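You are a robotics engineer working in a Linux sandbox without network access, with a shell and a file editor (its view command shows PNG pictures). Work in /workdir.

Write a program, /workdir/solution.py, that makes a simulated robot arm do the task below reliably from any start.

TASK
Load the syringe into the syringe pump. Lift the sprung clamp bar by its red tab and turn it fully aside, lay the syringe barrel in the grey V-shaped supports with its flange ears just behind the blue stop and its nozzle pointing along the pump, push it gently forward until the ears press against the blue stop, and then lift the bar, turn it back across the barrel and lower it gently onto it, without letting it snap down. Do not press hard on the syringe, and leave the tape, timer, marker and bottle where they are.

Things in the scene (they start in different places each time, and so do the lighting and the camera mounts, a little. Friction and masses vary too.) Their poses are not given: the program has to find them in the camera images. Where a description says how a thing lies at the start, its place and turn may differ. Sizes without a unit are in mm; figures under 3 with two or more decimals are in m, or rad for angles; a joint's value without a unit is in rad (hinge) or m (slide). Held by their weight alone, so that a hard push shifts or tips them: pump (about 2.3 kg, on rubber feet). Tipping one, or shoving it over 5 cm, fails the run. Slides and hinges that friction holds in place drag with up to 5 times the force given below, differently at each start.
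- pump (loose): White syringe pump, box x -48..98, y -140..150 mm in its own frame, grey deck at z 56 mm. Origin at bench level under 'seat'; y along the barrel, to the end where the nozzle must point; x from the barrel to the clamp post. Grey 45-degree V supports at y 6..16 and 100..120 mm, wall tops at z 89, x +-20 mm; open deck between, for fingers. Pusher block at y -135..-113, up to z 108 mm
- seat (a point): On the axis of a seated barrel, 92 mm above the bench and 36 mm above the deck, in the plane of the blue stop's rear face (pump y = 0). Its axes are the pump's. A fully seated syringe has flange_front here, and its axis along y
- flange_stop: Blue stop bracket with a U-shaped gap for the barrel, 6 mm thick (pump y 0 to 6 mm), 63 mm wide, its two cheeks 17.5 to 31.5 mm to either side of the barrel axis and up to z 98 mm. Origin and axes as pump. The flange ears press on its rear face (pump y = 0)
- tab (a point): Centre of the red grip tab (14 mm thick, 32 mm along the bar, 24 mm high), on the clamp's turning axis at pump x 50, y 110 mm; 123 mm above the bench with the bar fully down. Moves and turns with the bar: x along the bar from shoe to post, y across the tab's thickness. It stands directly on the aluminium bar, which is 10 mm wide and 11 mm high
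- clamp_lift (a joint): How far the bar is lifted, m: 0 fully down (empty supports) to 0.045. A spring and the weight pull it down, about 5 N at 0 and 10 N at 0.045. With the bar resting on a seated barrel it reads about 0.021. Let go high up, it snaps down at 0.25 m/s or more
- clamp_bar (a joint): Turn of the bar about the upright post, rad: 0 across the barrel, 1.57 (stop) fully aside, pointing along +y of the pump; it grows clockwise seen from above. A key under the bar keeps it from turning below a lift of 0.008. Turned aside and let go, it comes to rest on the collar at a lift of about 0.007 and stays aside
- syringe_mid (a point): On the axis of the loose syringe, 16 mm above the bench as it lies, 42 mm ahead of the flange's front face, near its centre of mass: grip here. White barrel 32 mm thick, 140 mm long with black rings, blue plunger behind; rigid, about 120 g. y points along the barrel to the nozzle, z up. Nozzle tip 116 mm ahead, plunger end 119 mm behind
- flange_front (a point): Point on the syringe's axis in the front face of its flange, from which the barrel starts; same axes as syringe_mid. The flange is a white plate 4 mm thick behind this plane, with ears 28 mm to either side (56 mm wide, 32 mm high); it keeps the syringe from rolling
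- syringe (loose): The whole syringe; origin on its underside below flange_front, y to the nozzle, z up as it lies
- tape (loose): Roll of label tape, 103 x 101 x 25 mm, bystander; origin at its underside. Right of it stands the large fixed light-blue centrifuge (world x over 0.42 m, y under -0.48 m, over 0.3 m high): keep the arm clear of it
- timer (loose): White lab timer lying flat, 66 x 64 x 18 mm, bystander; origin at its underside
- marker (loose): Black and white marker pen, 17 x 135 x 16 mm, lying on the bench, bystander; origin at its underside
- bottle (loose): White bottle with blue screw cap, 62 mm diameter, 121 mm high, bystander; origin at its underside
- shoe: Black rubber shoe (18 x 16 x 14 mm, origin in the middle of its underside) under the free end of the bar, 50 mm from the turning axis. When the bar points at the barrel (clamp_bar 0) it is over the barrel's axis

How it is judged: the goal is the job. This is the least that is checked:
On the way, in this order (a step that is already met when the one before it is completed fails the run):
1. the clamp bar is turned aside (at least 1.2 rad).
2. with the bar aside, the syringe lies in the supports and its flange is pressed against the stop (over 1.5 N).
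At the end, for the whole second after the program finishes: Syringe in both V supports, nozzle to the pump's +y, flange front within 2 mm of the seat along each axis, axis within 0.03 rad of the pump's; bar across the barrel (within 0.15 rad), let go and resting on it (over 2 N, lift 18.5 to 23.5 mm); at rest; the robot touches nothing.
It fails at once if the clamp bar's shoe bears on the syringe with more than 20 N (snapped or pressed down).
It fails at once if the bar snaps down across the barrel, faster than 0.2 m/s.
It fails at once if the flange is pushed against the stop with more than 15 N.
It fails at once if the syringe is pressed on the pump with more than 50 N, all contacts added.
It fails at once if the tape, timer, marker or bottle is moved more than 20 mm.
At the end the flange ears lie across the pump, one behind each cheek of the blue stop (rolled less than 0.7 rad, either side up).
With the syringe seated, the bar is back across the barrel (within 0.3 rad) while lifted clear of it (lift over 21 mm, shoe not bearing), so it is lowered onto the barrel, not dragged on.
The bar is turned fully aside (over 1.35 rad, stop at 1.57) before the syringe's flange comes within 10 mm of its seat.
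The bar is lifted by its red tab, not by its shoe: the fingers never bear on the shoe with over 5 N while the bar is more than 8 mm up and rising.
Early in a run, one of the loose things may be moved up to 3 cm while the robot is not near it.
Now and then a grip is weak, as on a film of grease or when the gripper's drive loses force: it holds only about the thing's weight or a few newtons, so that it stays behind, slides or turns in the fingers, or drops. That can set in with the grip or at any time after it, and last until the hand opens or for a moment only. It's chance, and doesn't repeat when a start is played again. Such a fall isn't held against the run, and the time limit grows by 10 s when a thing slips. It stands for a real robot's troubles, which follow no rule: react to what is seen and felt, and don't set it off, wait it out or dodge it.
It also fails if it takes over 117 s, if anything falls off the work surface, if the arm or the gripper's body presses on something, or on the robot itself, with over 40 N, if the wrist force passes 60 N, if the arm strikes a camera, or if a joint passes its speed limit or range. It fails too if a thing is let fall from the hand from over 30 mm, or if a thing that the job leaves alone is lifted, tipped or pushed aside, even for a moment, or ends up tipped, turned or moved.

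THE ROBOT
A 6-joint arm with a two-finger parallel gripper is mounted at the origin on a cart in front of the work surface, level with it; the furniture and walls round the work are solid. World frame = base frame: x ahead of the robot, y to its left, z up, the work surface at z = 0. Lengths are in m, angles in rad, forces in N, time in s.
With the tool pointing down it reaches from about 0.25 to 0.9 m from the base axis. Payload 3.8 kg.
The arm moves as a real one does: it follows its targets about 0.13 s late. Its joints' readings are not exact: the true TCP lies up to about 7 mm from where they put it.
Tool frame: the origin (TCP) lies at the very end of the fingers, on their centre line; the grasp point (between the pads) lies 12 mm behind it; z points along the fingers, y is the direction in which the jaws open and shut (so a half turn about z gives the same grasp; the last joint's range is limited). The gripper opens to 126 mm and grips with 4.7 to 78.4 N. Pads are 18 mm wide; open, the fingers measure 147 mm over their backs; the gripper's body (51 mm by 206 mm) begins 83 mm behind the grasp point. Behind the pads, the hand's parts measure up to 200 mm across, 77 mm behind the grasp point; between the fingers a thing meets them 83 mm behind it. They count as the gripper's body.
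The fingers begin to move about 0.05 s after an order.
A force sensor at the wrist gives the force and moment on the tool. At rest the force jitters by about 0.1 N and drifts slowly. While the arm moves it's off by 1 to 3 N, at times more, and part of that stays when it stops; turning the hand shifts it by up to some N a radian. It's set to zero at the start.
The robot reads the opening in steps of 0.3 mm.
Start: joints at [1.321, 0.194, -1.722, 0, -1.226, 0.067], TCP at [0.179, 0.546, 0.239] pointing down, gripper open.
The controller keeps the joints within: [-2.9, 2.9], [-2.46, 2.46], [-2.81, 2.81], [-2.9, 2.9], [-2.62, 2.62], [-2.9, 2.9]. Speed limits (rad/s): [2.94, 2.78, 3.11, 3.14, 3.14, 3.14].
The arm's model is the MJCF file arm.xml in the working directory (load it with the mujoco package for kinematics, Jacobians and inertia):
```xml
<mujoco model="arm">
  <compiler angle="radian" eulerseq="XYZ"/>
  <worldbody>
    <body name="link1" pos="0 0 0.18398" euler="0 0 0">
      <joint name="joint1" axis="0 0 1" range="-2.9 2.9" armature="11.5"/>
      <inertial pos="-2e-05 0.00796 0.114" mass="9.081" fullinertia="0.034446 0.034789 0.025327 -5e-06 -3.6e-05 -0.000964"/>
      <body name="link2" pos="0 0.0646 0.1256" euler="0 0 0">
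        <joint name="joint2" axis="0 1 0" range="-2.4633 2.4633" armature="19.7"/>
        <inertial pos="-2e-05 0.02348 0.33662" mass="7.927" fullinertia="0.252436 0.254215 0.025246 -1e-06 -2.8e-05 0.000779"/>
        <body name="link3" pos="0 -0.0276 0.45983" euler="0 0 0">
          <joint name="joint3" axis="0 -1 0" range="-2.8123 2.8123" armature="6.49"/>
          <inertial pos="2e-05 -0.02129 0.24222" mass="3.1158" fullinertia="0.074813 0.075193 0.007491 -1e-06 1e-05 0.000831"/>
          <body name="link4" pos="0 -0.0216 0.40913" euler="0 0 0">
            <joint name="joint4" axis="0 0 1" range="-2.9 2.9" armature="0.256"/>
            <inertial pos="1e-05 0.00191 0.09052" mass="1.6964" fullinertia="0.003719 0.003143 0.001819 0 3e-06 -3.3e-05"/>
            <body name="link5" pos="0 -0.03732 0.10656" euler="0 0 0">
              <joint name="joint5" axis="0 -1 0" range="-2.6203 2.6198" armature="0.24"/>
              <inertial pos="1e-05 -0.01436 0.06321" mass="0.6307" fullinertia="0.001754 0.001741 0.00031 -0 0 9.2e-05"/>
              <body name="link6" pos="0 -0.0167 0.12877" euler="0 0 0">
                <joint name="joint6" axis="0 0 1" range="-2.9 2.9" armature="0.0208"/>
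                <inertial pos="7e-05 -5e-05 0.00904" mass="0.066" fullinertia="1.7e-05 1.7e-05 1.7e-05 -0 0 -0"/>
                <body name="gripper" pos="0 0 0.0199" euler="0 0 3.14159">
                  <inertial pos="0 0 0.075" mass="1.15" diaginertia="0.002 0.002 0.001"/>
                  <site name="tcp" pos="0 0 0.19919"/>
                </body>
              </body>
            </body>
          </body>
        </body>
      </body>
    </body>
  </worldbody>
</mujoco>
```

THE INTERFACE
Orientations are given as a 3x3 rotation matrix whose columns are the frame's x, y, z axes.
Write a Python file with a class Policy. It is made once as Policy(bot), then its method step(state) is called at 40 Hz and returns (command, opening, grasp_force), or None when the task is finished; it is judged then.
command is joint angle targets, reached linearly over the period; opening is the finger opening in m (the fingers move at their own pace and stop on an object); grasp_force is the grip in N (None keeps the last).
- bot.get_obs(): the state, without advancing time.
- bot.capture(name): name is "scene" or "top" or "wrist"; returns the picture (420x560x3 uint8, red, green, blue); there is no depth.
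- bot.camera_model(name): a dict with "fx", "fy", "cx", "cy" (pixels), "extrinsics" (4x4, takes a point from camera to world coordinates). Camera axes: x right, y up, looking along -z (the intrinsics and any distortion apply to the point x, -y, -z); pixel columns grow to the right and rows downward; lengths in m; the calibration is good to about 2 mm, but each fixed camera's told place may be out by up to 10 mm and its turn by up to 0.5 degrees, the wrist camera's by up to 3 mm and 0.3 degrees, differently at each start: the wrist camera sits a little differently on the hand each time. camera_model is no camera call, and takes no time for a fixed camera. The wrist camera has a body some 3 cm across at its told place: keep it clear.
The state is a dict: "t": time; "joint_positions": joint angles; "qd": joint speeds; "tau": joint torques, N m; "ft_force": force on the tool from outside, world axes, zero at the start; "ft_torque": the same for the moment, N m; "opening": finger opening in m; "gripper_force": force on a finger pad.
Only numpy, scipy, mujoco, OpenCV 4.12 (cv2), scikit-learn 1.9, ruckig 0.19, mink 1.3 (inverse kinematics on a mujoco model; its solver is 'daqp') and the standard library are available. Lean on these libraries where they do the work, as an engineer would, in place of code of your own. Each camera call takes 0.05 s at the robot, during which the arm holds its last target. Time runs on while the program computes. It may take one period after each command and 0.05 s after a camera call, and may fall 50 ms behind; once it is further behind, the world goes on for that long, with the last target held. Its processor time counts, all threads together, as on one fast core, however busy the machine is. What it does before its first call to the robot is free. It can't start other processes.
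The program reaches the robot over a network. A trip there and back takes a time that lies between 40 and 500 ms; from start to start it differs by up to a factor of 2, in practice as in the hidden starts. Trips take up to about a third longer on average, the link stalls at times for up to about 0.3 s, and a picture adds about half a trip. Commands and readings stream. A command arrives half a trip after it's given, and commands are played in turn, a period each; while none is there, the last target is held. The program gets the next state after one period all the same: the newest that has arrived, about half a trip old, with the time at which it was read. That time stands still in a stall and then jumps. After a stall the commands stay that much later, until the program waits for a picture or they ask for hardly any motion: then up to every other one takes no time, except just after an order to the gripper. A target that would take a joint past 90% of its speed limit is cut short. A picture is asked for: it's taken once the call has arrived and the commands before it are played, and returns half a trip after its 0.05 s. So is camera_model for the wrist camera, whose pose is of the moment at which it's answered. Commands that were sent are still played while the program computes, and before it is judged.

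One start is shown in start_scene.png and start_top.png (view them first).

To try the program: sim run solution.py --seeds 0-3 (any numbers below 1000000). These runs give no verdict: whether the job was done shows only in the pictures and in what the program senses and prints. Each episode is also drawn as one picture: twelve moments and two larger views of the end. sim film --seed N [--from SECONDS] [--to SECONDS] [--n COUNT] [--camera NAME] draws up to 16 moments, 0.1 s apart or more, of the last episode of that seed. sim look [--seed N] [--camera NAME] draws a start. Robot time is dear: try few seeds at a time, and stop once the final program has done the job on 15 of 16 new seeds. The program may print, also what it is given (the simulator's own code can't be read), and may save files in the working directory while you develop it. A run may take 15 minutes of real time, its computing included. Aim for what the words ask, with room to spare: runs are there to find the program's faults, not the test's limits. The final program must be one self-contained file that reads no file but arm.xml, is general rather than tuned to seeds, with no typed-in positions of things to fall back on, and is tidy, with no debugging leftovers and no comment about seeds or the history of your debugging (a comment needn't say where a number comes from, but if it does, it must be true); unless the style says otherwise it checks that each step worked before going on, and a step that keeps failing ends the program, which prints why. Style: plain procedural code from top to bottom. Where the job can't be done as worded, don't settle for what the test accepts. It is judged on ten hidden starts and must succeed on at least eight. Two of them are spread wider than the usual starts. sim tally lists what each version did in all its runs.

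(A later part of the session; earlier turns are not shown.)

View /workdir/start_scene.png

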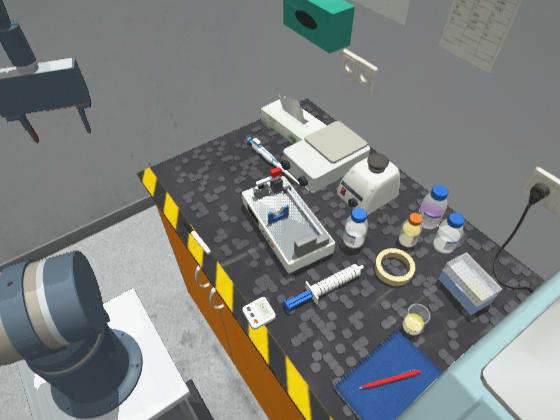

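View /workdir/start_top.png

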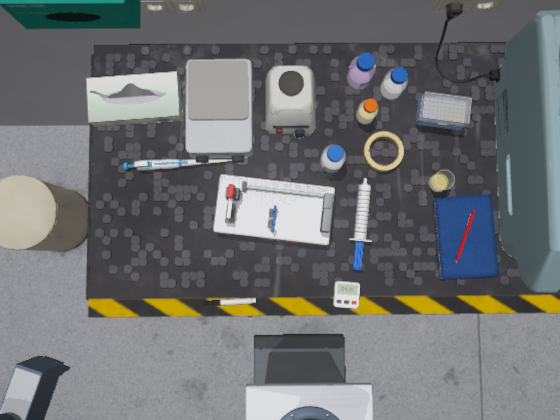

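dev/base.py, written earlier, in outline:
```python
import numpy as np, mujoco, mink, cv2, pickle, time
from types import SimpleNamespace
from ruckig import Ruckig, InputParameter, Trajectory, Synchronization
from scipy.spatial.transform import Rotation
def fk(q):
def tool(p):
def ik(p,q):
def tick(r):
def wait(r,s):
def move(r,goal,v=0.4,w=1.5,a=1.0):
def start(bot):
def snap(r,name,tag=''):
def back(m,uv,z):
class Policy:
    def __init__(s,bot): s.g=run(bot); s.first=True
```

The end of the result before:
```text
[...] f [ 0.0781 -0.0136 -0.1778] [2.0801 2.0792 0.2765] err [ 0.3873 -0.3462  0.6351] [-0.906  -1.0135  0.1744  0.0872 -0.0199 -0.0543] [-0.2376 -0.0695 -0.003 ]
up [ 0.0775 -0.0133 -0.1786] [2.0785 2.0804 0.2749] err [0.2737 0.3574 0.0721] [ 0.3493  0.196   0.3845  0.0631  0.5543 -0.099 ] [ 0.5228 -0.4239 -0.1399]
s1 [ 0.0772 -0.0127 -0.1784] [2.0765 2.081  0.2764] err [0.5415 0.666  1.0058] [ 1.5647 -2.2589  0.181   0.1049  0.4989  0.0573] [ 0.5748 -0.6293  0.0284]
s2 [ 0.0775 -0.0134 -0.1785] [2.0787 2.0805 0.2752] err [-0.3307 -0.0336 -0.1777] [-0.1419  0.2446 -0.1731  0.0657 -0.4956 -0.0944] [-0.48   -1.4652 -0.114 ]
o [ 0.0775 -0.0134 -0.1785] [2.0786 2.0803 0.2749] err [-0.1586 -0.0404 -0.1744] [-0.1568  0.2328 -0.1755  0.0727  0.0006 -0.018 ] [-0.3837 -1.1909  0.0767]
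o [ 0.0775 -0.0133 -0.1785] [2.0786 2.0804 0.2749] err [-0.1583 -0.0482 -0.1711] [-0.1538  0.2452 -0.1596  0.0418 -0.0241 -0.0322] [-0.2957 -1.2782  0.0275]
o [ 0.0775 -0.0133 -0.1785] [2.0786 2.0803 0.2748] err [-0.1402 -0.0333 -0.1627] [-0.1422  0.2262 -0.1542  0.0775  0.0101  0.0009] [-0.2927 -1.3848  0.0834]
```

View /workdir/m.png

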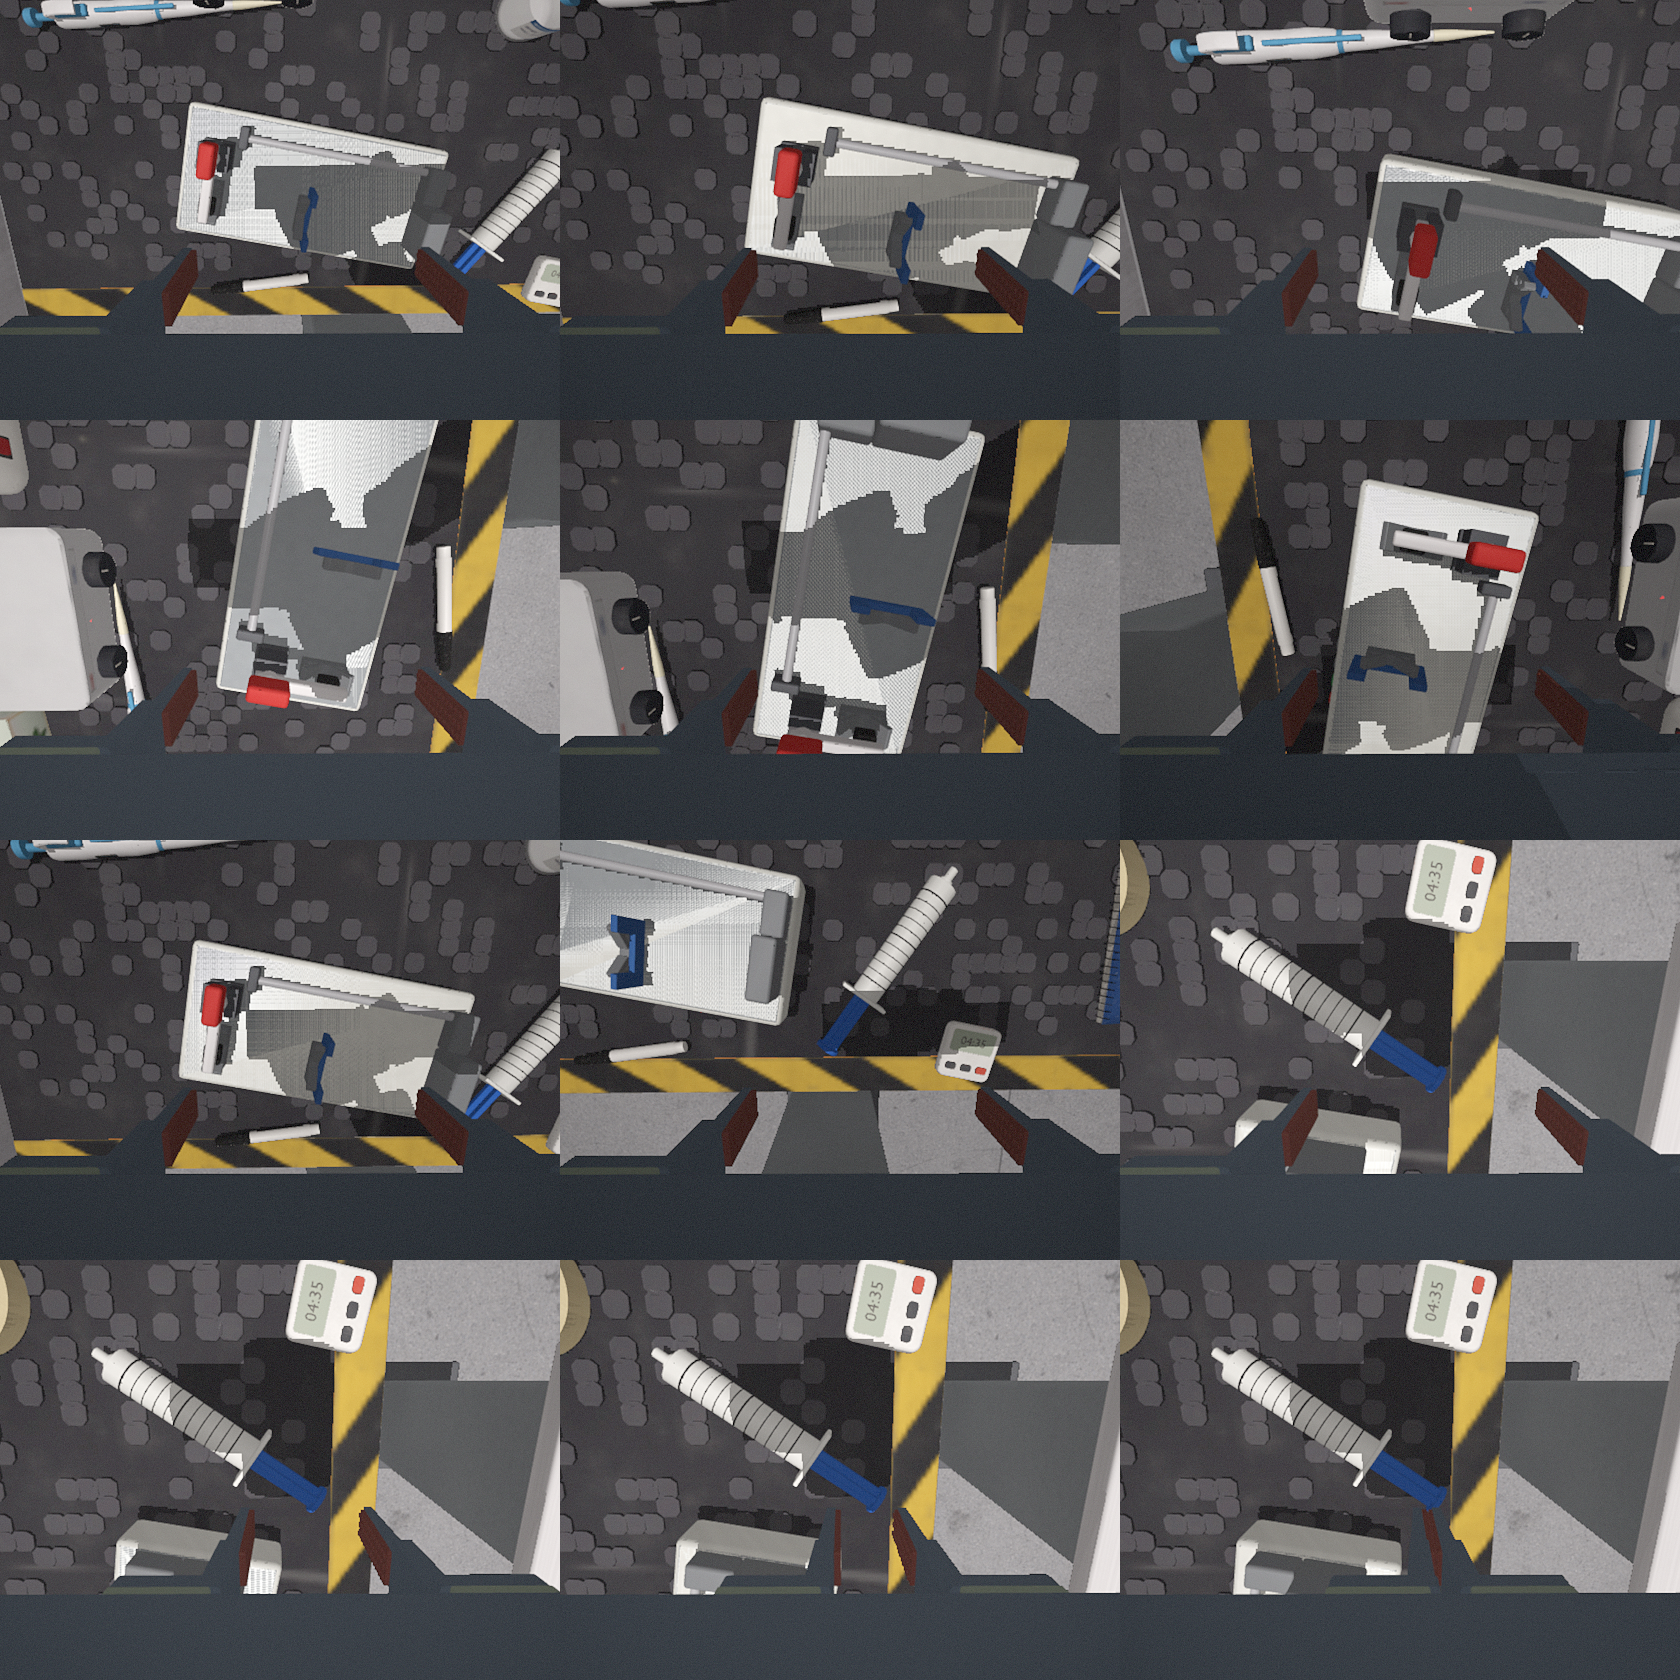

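```bash
cd /workdir; python -c "import matplotlib; print(matplotlib.__version__)"; cat > dev/v2.py <<'E'
import sys; sys.path.insert(0,'dev')
from base import *
np.set_printoptions(precision=2,suppress=True,linewidth=200)
pics,log=pickle.load(open(sys.argv[1],'rb'))
for k,(tag,pose,q,o,f,s) in enumerate(log):
    if tag in 'bc' or tag=='s2':
      if k%2==0: print(tag,round(s['t'],3),pose[:3]*1000,1000*(fk(s['joint_positions'])[:3,3]-pose[:3]),1000*(s['joint_positions']-q),s['ft_force'])
W={p['tag']:p['im'][...,::-1] for p in pics}
z=lambda im,x,y:cv2.resize(im[y:y+200,x:x+280],None,fx=3,fy=3,interpolation=cv2.INTER_CUBIC)
cv2.imwrite('m.png',np.vstack([np.hstack([z(W['b'],160,90),z(W['f'],160,80)]),np.hstack([z(W['e'],160,140),z(W['s1'],0,0)]),np.hstack([z(W['s2'],80,70),z(W['a'],200,180)])]))
E
python dev/v2.py data/p1_5701.pkl | head -90
```

View /workdir/m.png

```text
b 3.425 [520.11 179.71 249.98] [-0.1   0.21  0.01] [ 0.38 -0.13 -0.12  0.08  0.09 -0.01] [ 0.85 -0.68 -0.28]
b 3.475 [520.11 179.94 249.44] [-0.09 -0.01  0.56] [ 0.01 -0.66  0.41  0.06 -0.98 -0.4 ] [ 0.86 -0.63 -0.21]
b 3.525 [520.11 180.81 247.4 ] [-0.08 -0.88  2.6 ] [-1.48 -2.71  2.29  0.09 -4.92 -1.88] [ 0.89 -0.61 -0.38]
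b 3.575 [520.11 182.69 243.02] [-0.08 -2.76  6.97] [ -4.62  -7.22   6.17   0.1  -13.34  -5.  ] [ 0.71 -0.59 -0.3 ]
b 3.625 [520.11 185.63 236.15] [-0.08 -5.71 13.85] [ -9.52 -14.54  12.07   0.07 -26.55  -9.92] [ 0.77 -0.55 -0.23]
b 3.675 [520.11 189.49 227.15] [-0.07 -9.58 22.84] [-15.94 -24.38  19.46   0.07 -43.83 -16.26] [ 0.72 -0.46 -0.27]
b 3.725 [520.11 193.86 216.96] [ -0.09 -13.94  32.92] [-23.12 -35.84  27.29   0.07 -63.31 -23.11] [ 0.43 -0.66 -0.12]
b 3.775 [520.11 198.3  206.58] [ -0.11 -18.4   42.82] [-30.42 -47.25  34.82   0.08 -83.11 -29.31] [ 0.71 -0.82  0.26]
b 3.825 [520.11 202.4  197.02] [  0.21 -22.34  51.05] [-37.04 -56.66  41.15   0.04 -99.78 -33.75] [ 0.04 -1.97  0.54]
b 3.875 [520.11 205.73 189.26] [  2.66 -23.7   55.85] [ -40.88  -61.98   45.04    0.02 -103.68  -35.51] [ 1.53 -0.9   1.72]
b 3.925 [520.11 208.   183.95] [  4.12 -22.92  55.17] [-40.54 -61.84  43.85   0.06 -98.98 -34.51] [ 0.71 -0.59  0.9 ]
b 3.975 [520.11 209.23 181.1 ] [  3.96 -20.63  49.33] [-36.62 -56.36  38.06   0.08 -88.12 -30.79] [ 0.66 -1.03  0.57]
b 4.025 [520.11 209.65 180.11] [  2.98 -17.22  39.98] [-30.28 -46.56  29.88   0.08 -72.64 -25.06] [0.2  0.25 0.26]
b 4.075 [520.11 209.7  180.  ] [  1.99 -13.31  29.41] [-23.14 -34.62  21.61   0.07 -55.13 -18.68] [ 1.16 -1.13  0.36]
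b 4.125 [520.11 209.7  180.  ] [ 1.14 -9.57 19.5 ] [-16.4  -22.76  14.59   0.08 -38.77 -12.79] [ 0.74 -1.71 -1.24]
b 4.175 [520.11 209.7  180.  ] [ 0.5  -6.36 11.18] [-10.71 -12.39   9.19   0.1  -24.98  -7.94] [ 0.6  -1.08 -1.04]
b 4.225 [520.11 209.7  180.  ] [ 0.03 -3.88  5.07] [ -6.33  -4.63   5.36   0.09 -14.63  -4.45] [ 1.06 -0.99 -0.94]
b 4.275 [520.11 209.7  180.  ] [-0.29 -2.22  1.43] [-3.4  -0.08  3.01  0.08 -8.16 -2.29] [ 0.88 -0.48 -0.89]
b 4.325 [520.11 209.7  180.  ] [-0.29 -1.22 -0.03] [-1.78  1.64  1.92  0.08 -4.66 -1.09] [ 0.22 -0.41 -1.25]
b 4.375 [520.11 209.7  180.  ] [ 0.05 -0.61 -0.14] [-1.06  1.68  1.75  0.07 -2.79 -0.5 ] [ 0.35 -0.32 -0.35]
b 4.425 [520.11 209.7  180.  ] [ 0.3  -0.36 -0.16] [-0.85  1.67  1.69  0.08 -1.75 -0.2 ] [ 0.3  -0.61 -0.57]
b 4.475 [520.11 209.7  180.  ] [ 0.48 -0.24 -0.17] [-0.79  1.69  1.69  0.05 -1.16 -0.06] [ 0.6  -0.47 -0.65]
b 4.525 [520.11 209.7  180.  ] [ 0.58 -0.17 -0.15] [-0.77  1.68  1.71  0.07 -0.84 -0.01] [ 0.56 -0.55 -0.34]
b 4.575 [520.11 209.7  180.  ] [ 0.64 -0.11 -0.14] [-0.71  1.66  1.71  0.06 -0.63  0.03] [ 0.52 -0.71 -0.41]
c 5.1 [520.28 209.86 179.93] [-0.41 -0.25 -0.89] [-0.14  1.17 -0.5   0.1  -0.08 -0.12] [ 0.47 -0.75 -0.4 ]
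c 5.15 [521.45 211.03 179.47] [-1.55 -1.42 -0.42] [-1.12 -2.34 -3.74  0.07 -0.32 -1.08] [ 0.38 -0.69 -0.39]
c 5.2 [524.59 214.18 178.21] [-4.71 -4.59  0.82] [ -3.68 -11.83 -12.65   0.05  -0.94  -3.65] [ 0.37 -0.71 -0.46]
c 5.25 [530.18 219.76 175.97] [-10.27 -10.15   3.1 ] [ -8.13 -28.67 -28.51   0.05  -1.83  -8.13] [ 0.36 -0.95 -0.34]
c 5.3 [537.65 227.23 172.98] [-17.76 -17.61   6.07] [-13.9  -51.1  -50.18   0.07  -2.64 -13.89] [ 0.57 -0.64 -0.43]
c 5.35 [546.02 235.6  169.64] [-26.14 -25.94   9.4 ] [-20.1  -76.16 -74.93   0.07  -2.93 -20.15] [ 0.59 -0.63 -0.02]
c 5.4 [554.27 243.86 166.34] [-34.42 -33.94  12.73] [ -25.6  -100.89  -99.88    0.05   -2.49  -25.19] [ 0.4  -0.71 -0.57]
c 5.45 [561.43 251.01 163.47] [-41.38 -40.25  15.53] [ -29.38 -121.36 -120.96    0.05   -1.69  -28.58] [-0.53 -1.71  0.2 ]
c 5.5 [566.51 256.09 161.44] [-44.3  -42.71  17.2 ] [ -30.33 -130.49 -130.3     0.07   -1.    -29.16] [-1.47 -2.42  0.09]
c 5.55 [569.16 258.75 160.38] [-41.76 -40.28  17.18] [ -28.11 -124.63 -124.09    0.06   -0.22  -26.68] [-0.74 -1.26  1.47]
c 5.6 [570.03 259.62 160.03] [-34.84 -33.93  15.6 ] [ -23.49 -106.94 -105.81    0.05    1.42  -22.15] [-0.19 -0.84  0.88]
c 5.65 [570.11 259.7  160.  ] [-26.44 -25.91  12.76] [-17.72 -83.04 -81.72   0.05   1.97 -16.72] [-0.13 -0.75  0.86]
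c 5.7 [570.11 259.7  160.  ] [-18.17 -17.77   9.39] [-11.94 -58.25 -57.05   0.08   2.03 -11.51] [ 1.14 -0.7   0.41]
c 5.75 [570.11 259.7  160.  ] [-10.97 -10.6    6.01] [ -6.92 -36.02 -35.21   0.09   2.09  -7.17] [ 1.7  -0.41  0.17]
c 5.8 [570.11 259.7  160.  ] [-5.64 -5.19  3.13] [ -3.17 -18.91 -18.69   0.09   2.1   -4.04] [ 1.97  0.26 -0.43]
c 5.85 [570.11 259.7  160.  ] [-2.47 -1.89  1.08] [-0.85 -8.07 -8.56  0.07  2.07 -2.1 ] [ 1.74  0.14 -0.81]
c 5.9 [570.11 259.7  160.  ] [-1.14 -0.45 -0.08] [ 0.19 -2.89 -4.09  0.08  2.05 -1.03] [ 1.26 -0.69 -0.14]
c 5.95 [570.11 259.7  160.  ] [-0.88 -0.16 -0.42] [ 0.41 -1.67 -3.16  0.06  2.06 -0.48] [ 1.07 -0.72 -0.44]
c 6.0 [570.11 259.7  160.  ] [-0.87 -0.16 -0.37] [ 0.39 -1.72 -3.13  0.07  2.02 -0.22] [ 1.08 -0.71  0.12]
c 6.05 [570.11 259.7  160.  ] [-0.86 -0.16 -0.38] [ 0.38 -1.7  -3.13  0.08  2.04 -0.06] [ 0.66 -0.88 -0.03]
c 6.1 [570.11 259.7  160.  ] [-0.87 -0.16 -0.38] [ 0.39 -1.71 -3.14  0.07  2.03 -0.03] [ 0.63 -0.62 -0.23]
c 6.15 [570.11 259.7  160.  ] [-0.86 -0.16 -0.35] [ 0.39 -1.75 -3.12  0.07  2.03 -0.01] [ 0.67 -0.87 -0.4 ]
s2 18.975 [408.31 -45.09 219.97] [-0.05  0.02  0.98] [-0.01 -2.3   0.09  0.08 -0.87 -0.61] [ 0.74 -1.03 -0.26]
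s2 19.025 [408.31 -45.09 219.75] [-0.06 -0.02  1.11] [-0.11 -2.27  0.39  0.08 -1.36 -4.97] [ 0.95 -1.05 -0.15]
s2 19.075 [408.31 -45.09 219.14] [-0.12 -0.04  1.46] [ -0.15  -2.25   1.13   0.05  -2.68 -16.86] [ 0.92 -1.15 -0.23]
s2 19.125 [408.31 -45.09 218.04] [-0.19 -0.03  2.32] [ -0.15  -2.75   2.51   0.08  -5.18 -38.52] [ 0.92 -1.01  0.11]
s2 19.175 [408.31 -45.09 216.42] [-0.24 -0.03  3.74] [ -0.15  -3.89   4.52   0.1   -8.79 -70.18] [ 0.85 -0.55 -0.08]
s2 19.225 [408.31 -45.09 214.3 ] [-0.26 -0.03  5.76] [  -0.16   -5.71    7.21    0.09  -13.58 -111.87] [ 0.92 -0.63  0.08]
s2 19.275 [408.31 -45.09 211.67] [-0.26 -0.03  8.31] [  -0.14   -8.14   10.49    0.08  -19.48 -162.12] [ 0.63 -0.61 -0.11]
s2 19.325 [408.31 -45.09 208.53] [-0.42 -0.03 11.21] [  -0.13  -11.07   14.11    0.06  -26.55 -214.64] [ 0.8  -0.84 -0.18]
s2 19.375 [408.31 -45.09 204.98] [-0.98 -0.02 14.06] [  -0.16  -14.16   17.47    0.08  -34.55 -268.26] [ 0.39 -0.93 -0.63]
s2 19.425 [408.31 -45.09 201.21] [-1.96 -0.01 16.65] [  -0.15  -17.17   20.39    0.05  -43.13 -318.04] [ 0.91 -0.4  -0.22]
s2 19.475 [408.31 -45.09 197.39] [-2.84  0.   18.81] [  -0.16  -19.77   22.78    0.07  -50.54 -360.65] [-0.05 -0.76 -0.18]
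s2 19.525 [408.31 -45.09 193.57] [-2.8  -0.   20.63] [  -0.16  -22.07   24.71    0.06  -54.63 -395.96] [ 0.65 -1.15  0.14]
s2 19.575 [408.31 -45.09 189.75] [-2.74  0.   21.99] [  -0.15  -23.93   26.08    0.07  -57.68 -421.24] [ 1.12 -0.95  0.36]
s2 19.625 [408.31 -45.09 185.92] [-2.66  0.01 22.89] [  -0.14  -25.38   26.82    0.08  -59.66 -437.19] [ 0.6  -0.01  0.25]
s2 19.675 [408.31 -45.09 182.1 ] [-2.68  0.01 23.31] [  -0.15  -26.36   26.97    0.08  -60.84 -446.16] [ 0.3  -0.45 -0.73]
s2 19.725 [408.31 -45.09 178.28] [-2.76  0.01 23.43] [  -0.14  -27.05   26.73    0.07  -61.52 -450.82] [-0.18 -0.71  0.15]
s2 19.775 [408.31 -45.09 174.46] [-2.88 -0.   23.4 ] [  -0.16  -27.56   26.32    0.05  -61.96 -453.14] [ 0.72 -0.94  0.06]
s2 19.825 [408.31 -45.09 170.64] [-2.96 -0.01 23.34] [  -0.18  -28.05   25.89    0.06  -62.26 -454.27] [-0.04 -1.45 -0.67]
s2 19.875 [408.31 -45.09 166.82] [-3.    0.01 23.32] [  -0.15  -28.58   25.47    0.07  -62.48 -454.83] [-0.6  -2.04 -1.1 ]
s2 19.925 [408.31 -45.09 162.99] [-3.06  0.   23.27] [  -0.16  -29.09   25.04    0.07  -62.72 -455.07] [-0.03 -1.56  0.49]
s2 19.975 [408.31 -45.09 159.17] [-3.05  0.   23.27] [  -0.14  -29.61   24.69    0.05  -62.9  -455.22] [ 0.57 -2.12 -0.02]
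s2 20.025 [408.31 -45.09 155.39] [-3.05  0.01 23.23] [  -0.14  -30.12   24.25    0.06  -62.98 -454.54] [ 0.47 -1.61 -0.15]
s2 20.075 [408.31 -45.09 151.81] [-3.04  0.01 23.  ] [  -0.15  -30.35   23.65    0.08  -62.59 -449.78] [ 1.04 -1.01 -0.9 ]
s2 20.125 [408.31 -45.09 148.62] [-3.03  0.01 22.37] [  -0.15  -30.     22.66    0.07  -61.23 -437.34] [ 0.64 -2.2   0.25]
s2 20.175 [408.31 -45.09 145.94] [-3.03  0.01 21.24] [  -0.16  -28.93   21.2     0.08  -58.69 -415.02] [ 0.2  -2.23  0.75]
s2 20.225 [408.31 -45.09 143.77] [-3.03  0.   19.6 ] [  -0.17  -27.07   19.3     0.08  -54.92 -382.75] [-0.78 -1.41 -0.25]
s2 20.275 [408.31 -45.09 142.1 ] [-3.03  0.01 17.46] [  -0.16  -24.44   16.96    0.08  -49.96 -341.06] [ 0.76 -2.46 -0.19]
s2 20.325 [408.31 -45.09 140.95] [-3.09  0.   14.87] [  -0.16  -21.08   14.25    0.06  -44.01 -291.73] [ 0.61 -1.34 -0.55]
s2 20.375 [408.31 -45.09 140.29] [-3.19  0.01 11.96] [  -0.14  -17.14   11.32    0.07  -37.44 -237.28] [ 0.77 -1.75 -0.22]
s2 20.425 [408.31 -45.09 140.04] [-3.32  0.01  8.97] [  -0.16  -12.97    8.38    0.08  -30.71 -182.09] [ 0.25 -1.19 -0.26]
s2 20.475 [408.31 -45.09 140.  ] [-3.46  0.01  6.21] [  -0.16   -9.05    5.73    0.08  -24.55 -131.27] [-0.27 -1.54 -0.12]
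s2 20.525 [408.31 -45.09 140.  ] [-3.57  0.01  3.9 ] [ -0.15  -5.77   3.53   0.06 -19.38 -88.89] [-0.3  -2.41 -0.13]
s2 20.575 [408.31 -45.09 140.  ] [-3.6   0.01  2.15] [ -0.16  -3.18   1.93   0.06 -15.35 -56.07] [ 0.09 -1.57 -0.16]
s2 20.625 [408.31 -45.09 140.  ] [-3.63  0.01  0.92] [ -0.15  -1.38   0.78   0.07 -12.51 -32.88] [ 0.23 -1.77 -0.79]
s2 20.675 [408.31 -45.09 140.  ] [-3.57  0.02  0.17] [ -0.15  -0.27   0.12   0.07 -10.57 -18.16] [ 0.06 -1.51 -0.7 ]
s2 20.725 [408.31 -45.09 140.  ] [-2.97  0.   -0.13] [-0.15  0.18 -0.16  0.06 -8.13 -9.63] [-0.27 -1.39 -0.72]
s2 20.775 [408.31 -45.09 140.  ] [-2.27 -0.   -0.15] [-0.14  0.22 -0.16  0.07 -6.1  -5.12] [-0.34 -1.63  0.29]
s2 20.825 [408.31 -45.09 140.  ] [-1.8  -0.01 -0.17] [-0.14  0.23 -0.18  0.06 -4.72 -2.79] [-0.43 -1.69  0.19]
s2 20.875 [408.31 -45.09 140.  ] [-1.45 -0.01 -0.18] [-0.15  0.23 -0.19  0.08 -3.7  -1.61] [-0.12 -1.76  0.14]
s2 20.925 [408.31 -45.09 140.  ] [-1.16 -0.03 -0.16] [-0.16  0.22 -0.17  0.07 -2.91 -0.98] [-0.51 -1.59 -0.33]
s2 20.975 [408.31 -45.09 140.  ] [-0.96 -0.04 -0.17] [-0.17  0.25 -0.16  0.06 -2.32 -0.65] [-0.15 -1.62 -0.18]
s2 21.5 [408.31 -45.09 140.  ] [-0.22 -0.04 -0.17] [-0.16  0.25 -0.16  0.06 -0.21 -0.06] [-0.38 -1.35  0.01]
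s2 21.55 [408.31 -45.09 140.  ] [-0.22 -0.05 -0.17] [-0.16  0.22 -0.18  0.03 -0.18 -0.05] [-0.55 -1.2   0.08]
s2 21.6 [408.31 -45.09 140.  ] [-0.19 -0.05 -0.16] [-0.16  0.22 -0.15  0.05 -0.13 -0.05] [-0.16 -1.46  0.14]
Traceback (most recent call last):
  File "<string>", line 1, in <module>
    import matplotlib; print(matplotlib.__version__)
    ^^^^^^^^^^^^^^^^^
ModuleNotFoundError: No module named 'matplotlib'
```

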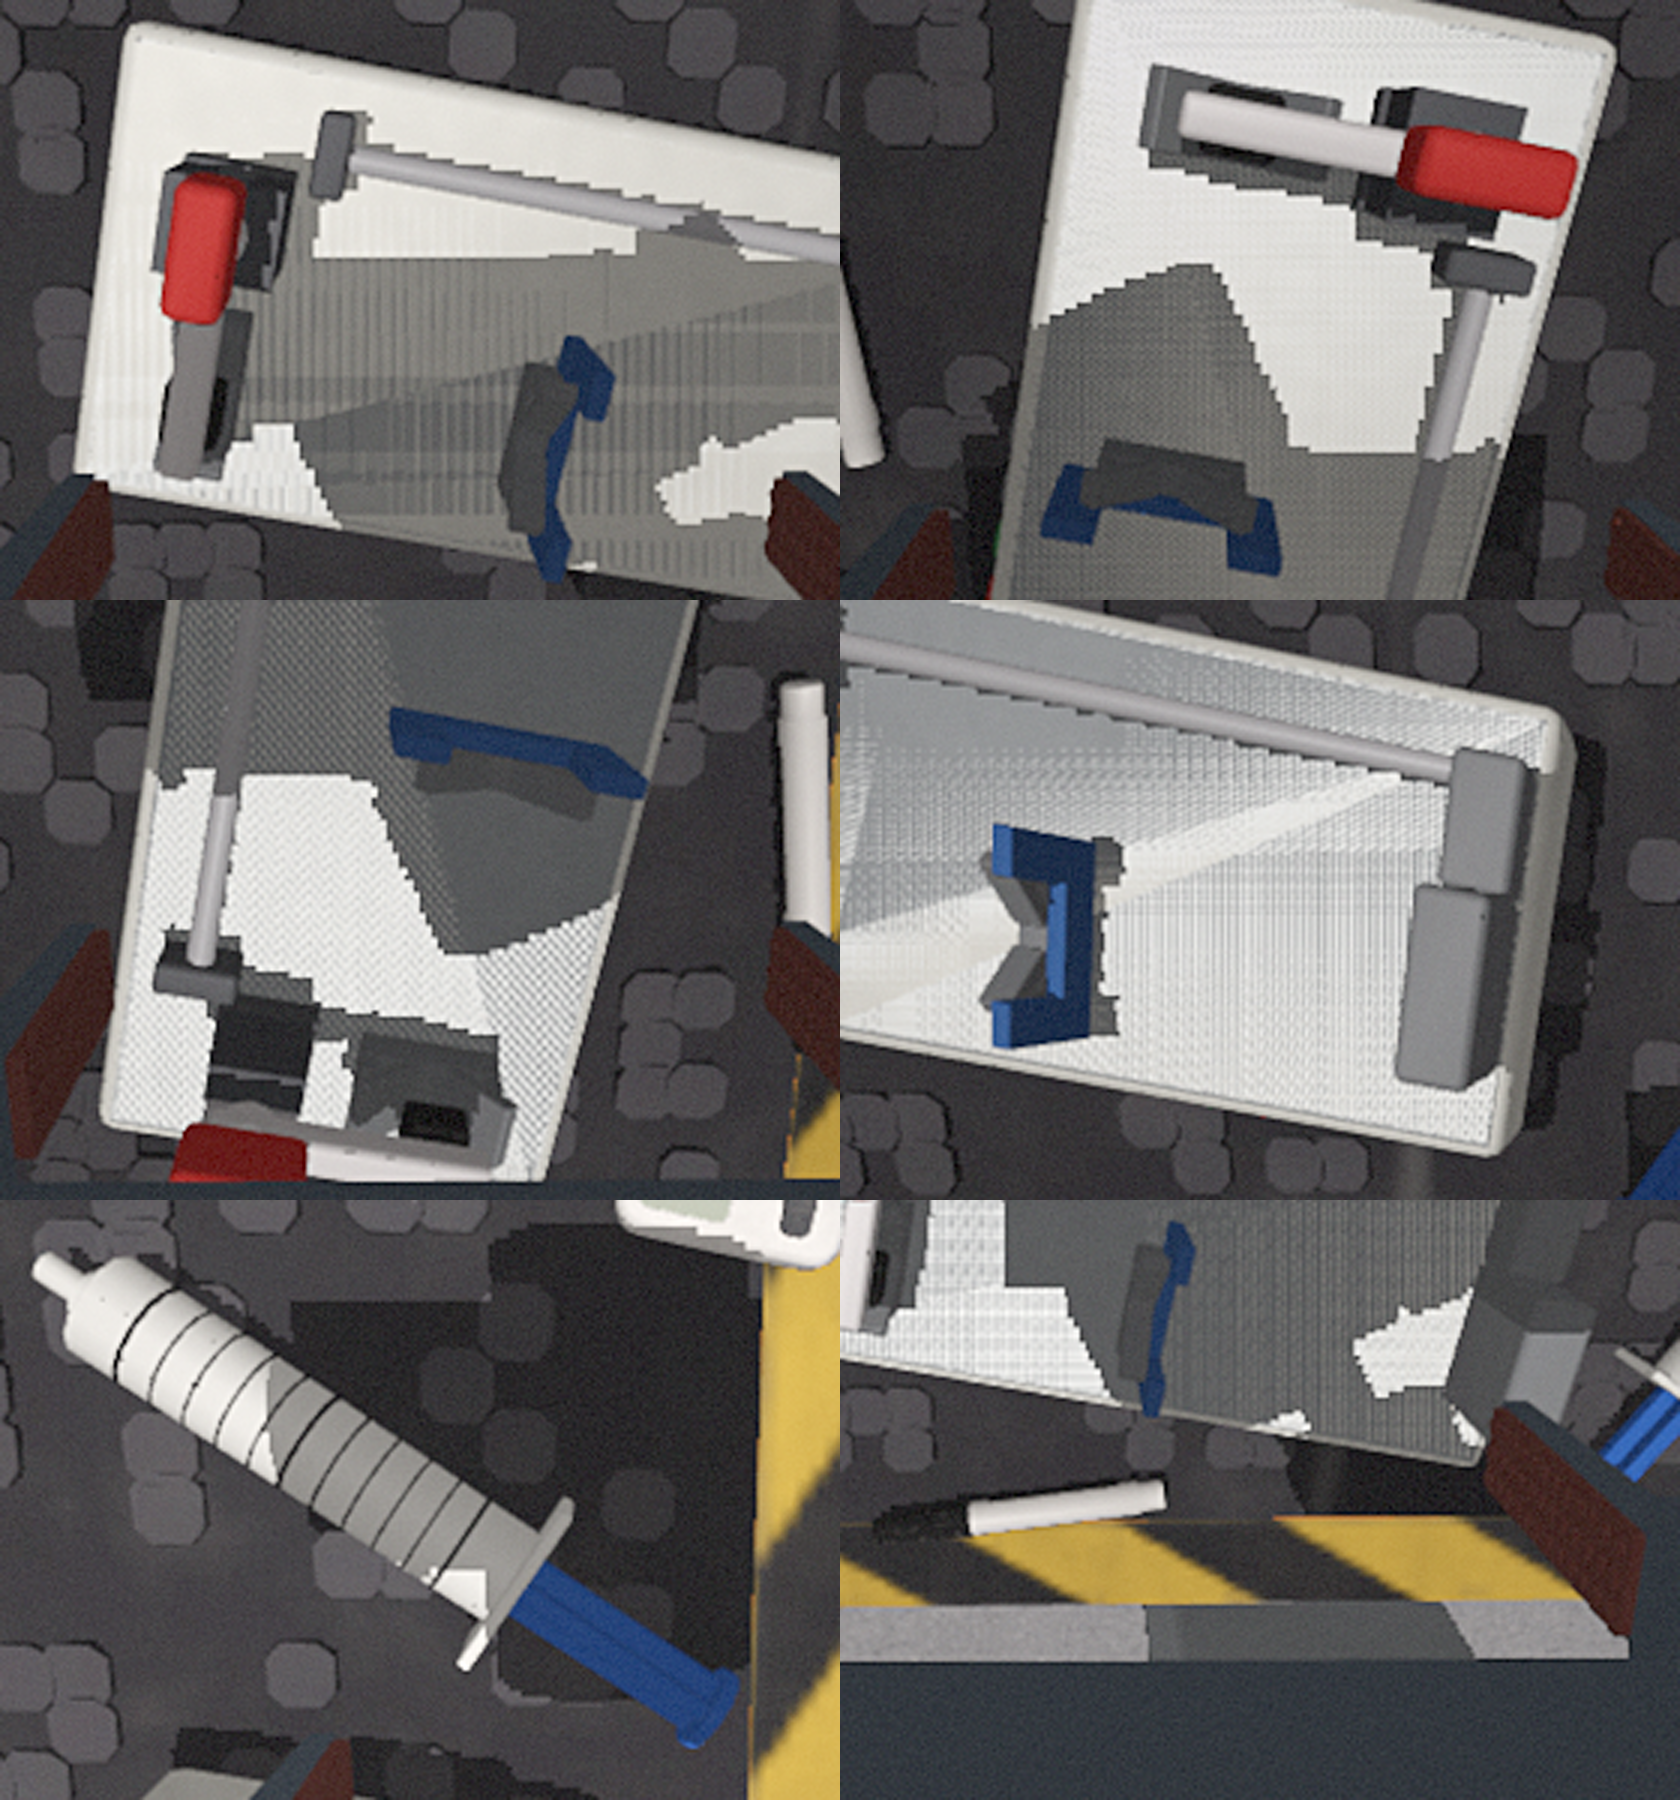

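```bash
cd /workdir; cat > dev/fit1.py <<'E'
import sys; sys.path.insert(0,'dev')
from base import *
from scipy.optimize import least_squares
from itertools import product
np.set_printoptions(precision=2,suppress=True,linewidth=200)
def outline(chroma,mask):
    mask=cv2.morphologyEx(mask.astype(np.uint8),cv2.MORPH_OPEN,np.ones((2,2),np.uint8))
    cs=[c[:,0] for c in cv2.findContours(mask,cv2.RETR_EXTERNAL,cv2.CHAIN_APPROX_NONE)[0] if len(c)>16]
    if not cs: return np.zeros((0,2))
    p=np.vstack(cs)
    gy,gx=np.gradient(cv2.GaussianBlur(mask.astype(np.float32),(0,0),1.5))
    n=-np.c_[gx[p[:,1],p[:,0]],gy[p[:,1],p[:,0]]]; n/=np.linalg.norm(n,axis=1,keepdims=True)+1e-9
    s=np.arange(-2.5,3.01,.5)
    prof=cv2.remap(chroma,(p[:,None]+s[:,None]*n[:,None]).astype(np.float32),None,cv2.INTER_LINEAR)
    d=np.maximum(-np.diff(prof),0)**2+1e-9
    return p+n*(d@(s[1:]-.25)/d.sum(1))[:,None]
def feats(im):
    R,G,B=cv2.GaussianBlur(im.astype(np.float32),(0,0),.5).transpose(2,0,1)
    return dict(red=outline(R-G,(R>2.7*G)&(R-G>45)),pad=outline(R-G,(R>1.45*G)&(R<2.7*G)&(R>1.45*B)&(R-G>12)&(G<1.6*B)),blue=outline(B-R,(B>1.9*R)&(B-R>25)))
def box(x,y,z): return np.array(list(product(x,y,z)))/1000.
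def rbox(h,r):
    d=np.array([v for v in product([0,.6,1],repeat=3) if max(v)==1]); d/=np.linalg.norm(d,axis=1,keepdims=True)
    return np.vstack([(np.array(h)-r+r*d)*s for s in product([-1,1],repeat=3)])/1000
def pose(v,seq='ZXY'):
    T=np.eye(4); T[:3,3]=v[:3]; T[:3,:3]=Rotation.from_euler(seq,np.r_[v[3:],0,0,0][:3]).as_matrix(); return T
def proj(m,C,P):
    c=(P-C[:3,3])@C[:3,:3]; return np.c_[m['cx']-m['fx']*c[:,0]/c[:,2],m['cy']+m['fy']*c[:,1]/c[:,2]]
def sd(pts,uv):
    h=uv[cv2.convexHull(uv.astype(np.float32),returnPoints=False)[:,0]]; e=np.roll(h,-1,0)-h; n=np.c_[e[:,1],-e[:,0]]/np.linalg.norm(e,axis=1)[:,None]
    return (pts@n.T-(h*n).sum(1)).max(1)
def sdu(pts,m,C,parts): return np.min([sd(pts,proj(m,C,P)) for P in parts],0)
inv=np.linalg.inv
def draw(im,m,C,parts,pts,S=4):
    for P in parts: cv2.polylines(im,[(cv2.convexHull(((proj(m,C,P)+.5)*S-.5).astype(np.float32))).round().astype(np.int32)],True,(0,255,0),1)
    for p in pts: cv2.circle(im,tuple(((p+.5)*S-.5).round().astype(int).tolist()),1,(0,255,255),-1)
if __name__=='__main__':
    pics,log=pickle.load(open('data/p1_5701.pkl','rb'))
    W=[p for p in pics if p['name']=='wrist']; X=inv(fk(W[0]['s']['joint_positions']))@W[0]['m']['extrinsics']; m=W[0]['m']
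    for p in W: p['f']=feats(p['im']); p['T']=p['m']['extrinsics']@inv(X)
    V=[p for p in W if p['tag'] in ('a','b','c','d','f','up','s1')]
    stop=lambda zb:[box((-31.5,-17.5),(0,6),(56,98)),box((17.5,31.5),(0,6),(56,98)),box((-31.5,31.5),(0,6),(56,zb))]
    vee=box((-22,22),(6,16),(56,89))
    def unpack(x): return pose(np.r_[x[:3]/1000,x[3]/1000,x[14:16]/1000]),X@pose(x[4:10]/1000)
    def res(x,det=False):
        P,Xc=unpack(x); out=[]
        for p in V:
            C=inv(P)@p['T']@Xc
            a=sdu(p['r'],m,C,[rbox((16,7,12),x[10])+[.05,.11,.123]])-x[12]; b=sdu(p['b'],m,C,stop(x[11]))-x[13]
            if det: print(p['tag'],len(a),np.median(abs(a)) if len(a) else 0,len(b),np.median(abs(b)) if len(b) else 0)
            out+=[a,b]
        return np.concatenate(out+[x[4:10]/2*.5,x[14:16]/3*.5])
    yaw=-.19; x=np.r_[570-50*np.cos(yaw)+110*np.sin(yaw),259.7-50*np.sin(yaw)-110*np.cos(yaw),0,yaw*1000,np.zeros(6),3,72,0,0,0,0]
    for gate in (25,5,2):
        P,Xc=unpack(x)
        for p in V:
            C=inv(P)@p['T']@Xc
            r=p['f']['red']; p['r']=r[abs(sdu(r,m,C,[rbox((16,7,12),3)+[.05,.11,.123]]))<gate]
            b=p['f']['blue']; b=b[abs(sdu(b,m,C,stop(x[11])))<gate]
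            if C[1,3]>0.003: b=b[sdu(b,m,C,[vee])>1]
            p['b']=b
        x=least_squares(res,x,loss='cauchy',f_scale=gate/4).x; print(x)
    res(x,True); P,Xc=unpack(x); print(Xc[:3,3]*1000,X[:3,3]*1000)
    # pads
    pads=lambda o,d:[box((-d[0]+d[4],d[0]+d[4]),(s*(o*500+d[5])+d[6],s*(o*500+d[5]+d[3])+d[6]),(-d[1],d[2])) for s in(-1,1)]
    Wp=[p for p in W if p['tag'] in('s1','s2','o','d') and p['s']['opening']>.02]; d=np.array([9,36,0,1.,0,0,0])
    for gate in(15,4,2):
        for p in Wp: q=p['f']['pad']; p['p']=q[abs(sdu(q,m,Xc,pads(p['s']['opening'],d)))<gate]
        d=least_squares(lambda d:np.concatenate([sdu(p['p'],m,Xc,pads(p['s']['opening'],d)) for p in Wp]),d,loss='cauchy',f_scale=gate/4).x; print(d)
    out=[]
    for p in [V[1],V[4],V[6],Wp[2]]:
        im=cv2.resize(p['im'][...,::-1],None,fx=4,fy=4,interpolation=cv2.INTER_CUBIC); C=inv(P)@p['T']@Xc
        draw(im,m,C,stop(x[11])+[rbox((16,7,12),x[10])+[.05,.11,.123],box((-48,98),(-140,150),(10,56))],np.vstack(list(p['f'].values()))); draw(im,m,Xc,pads(p['s']['opening'],d),[])
        out.append(im)
    cv2.imwrite('m.png',np.vstack([np.hstack([out[0][500:1340,620:1520],out[1][400:1240,800:1700]]),np.hstack([out[2][100:940,0:900],out[3][600:1440,1100:2000]])]))
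    pickle.dump(Xc,open('data/Xc.pkl','wb'))
E
python dev/fit1.py
```

View /workdir/m.png

```text
[ 494.9   162.05    4.29 -192.88    0.5     1.42   -0.08   -4.42    2.83    5.54    3.22   71.92   -0.25   -1.11    1.03   -6.47]
[ 495.48  162.83    4.79 -193.15    0.4     0.52    1.06   -5.91    4.64    4.78    3.2    71.37   -0.26   -0.53    9.42   -9.72]
[ 495.51  162.78    4.84 -193.47    0.5     0.55    1.07   -6.02    4.28    5.09    3.28   71.46   -0.27   -0.56    9.51  -10.56]
a 95 0.2916363351785585 86 0.09774139396265069
b 124 0.23237053542416025 90 0.1858277309660542
c 131 0.36592666427863857 45 0.21796712851531141
d 123 0.448163030930082 115 0.30114815820564955
f 144 0.1627264963429269 104 0.18810359014307154
up 107 0.5856012462895344 100 0.14834632338585152
s1 0 0 230 0.21826360954492685
[  78.31  -12.85 -179.4 ] [  77.51  -13.34 -178.5 ]
[ 8.12 51.34 -1.91  2.5  -0.76  0.31  0.85]
[ 8.05 51.03 -2.26  2.63 -0.74  0.17  0.78]
[ 8.02 51.1  -2.39  2.67 -0.71  0.1   0.75]
```

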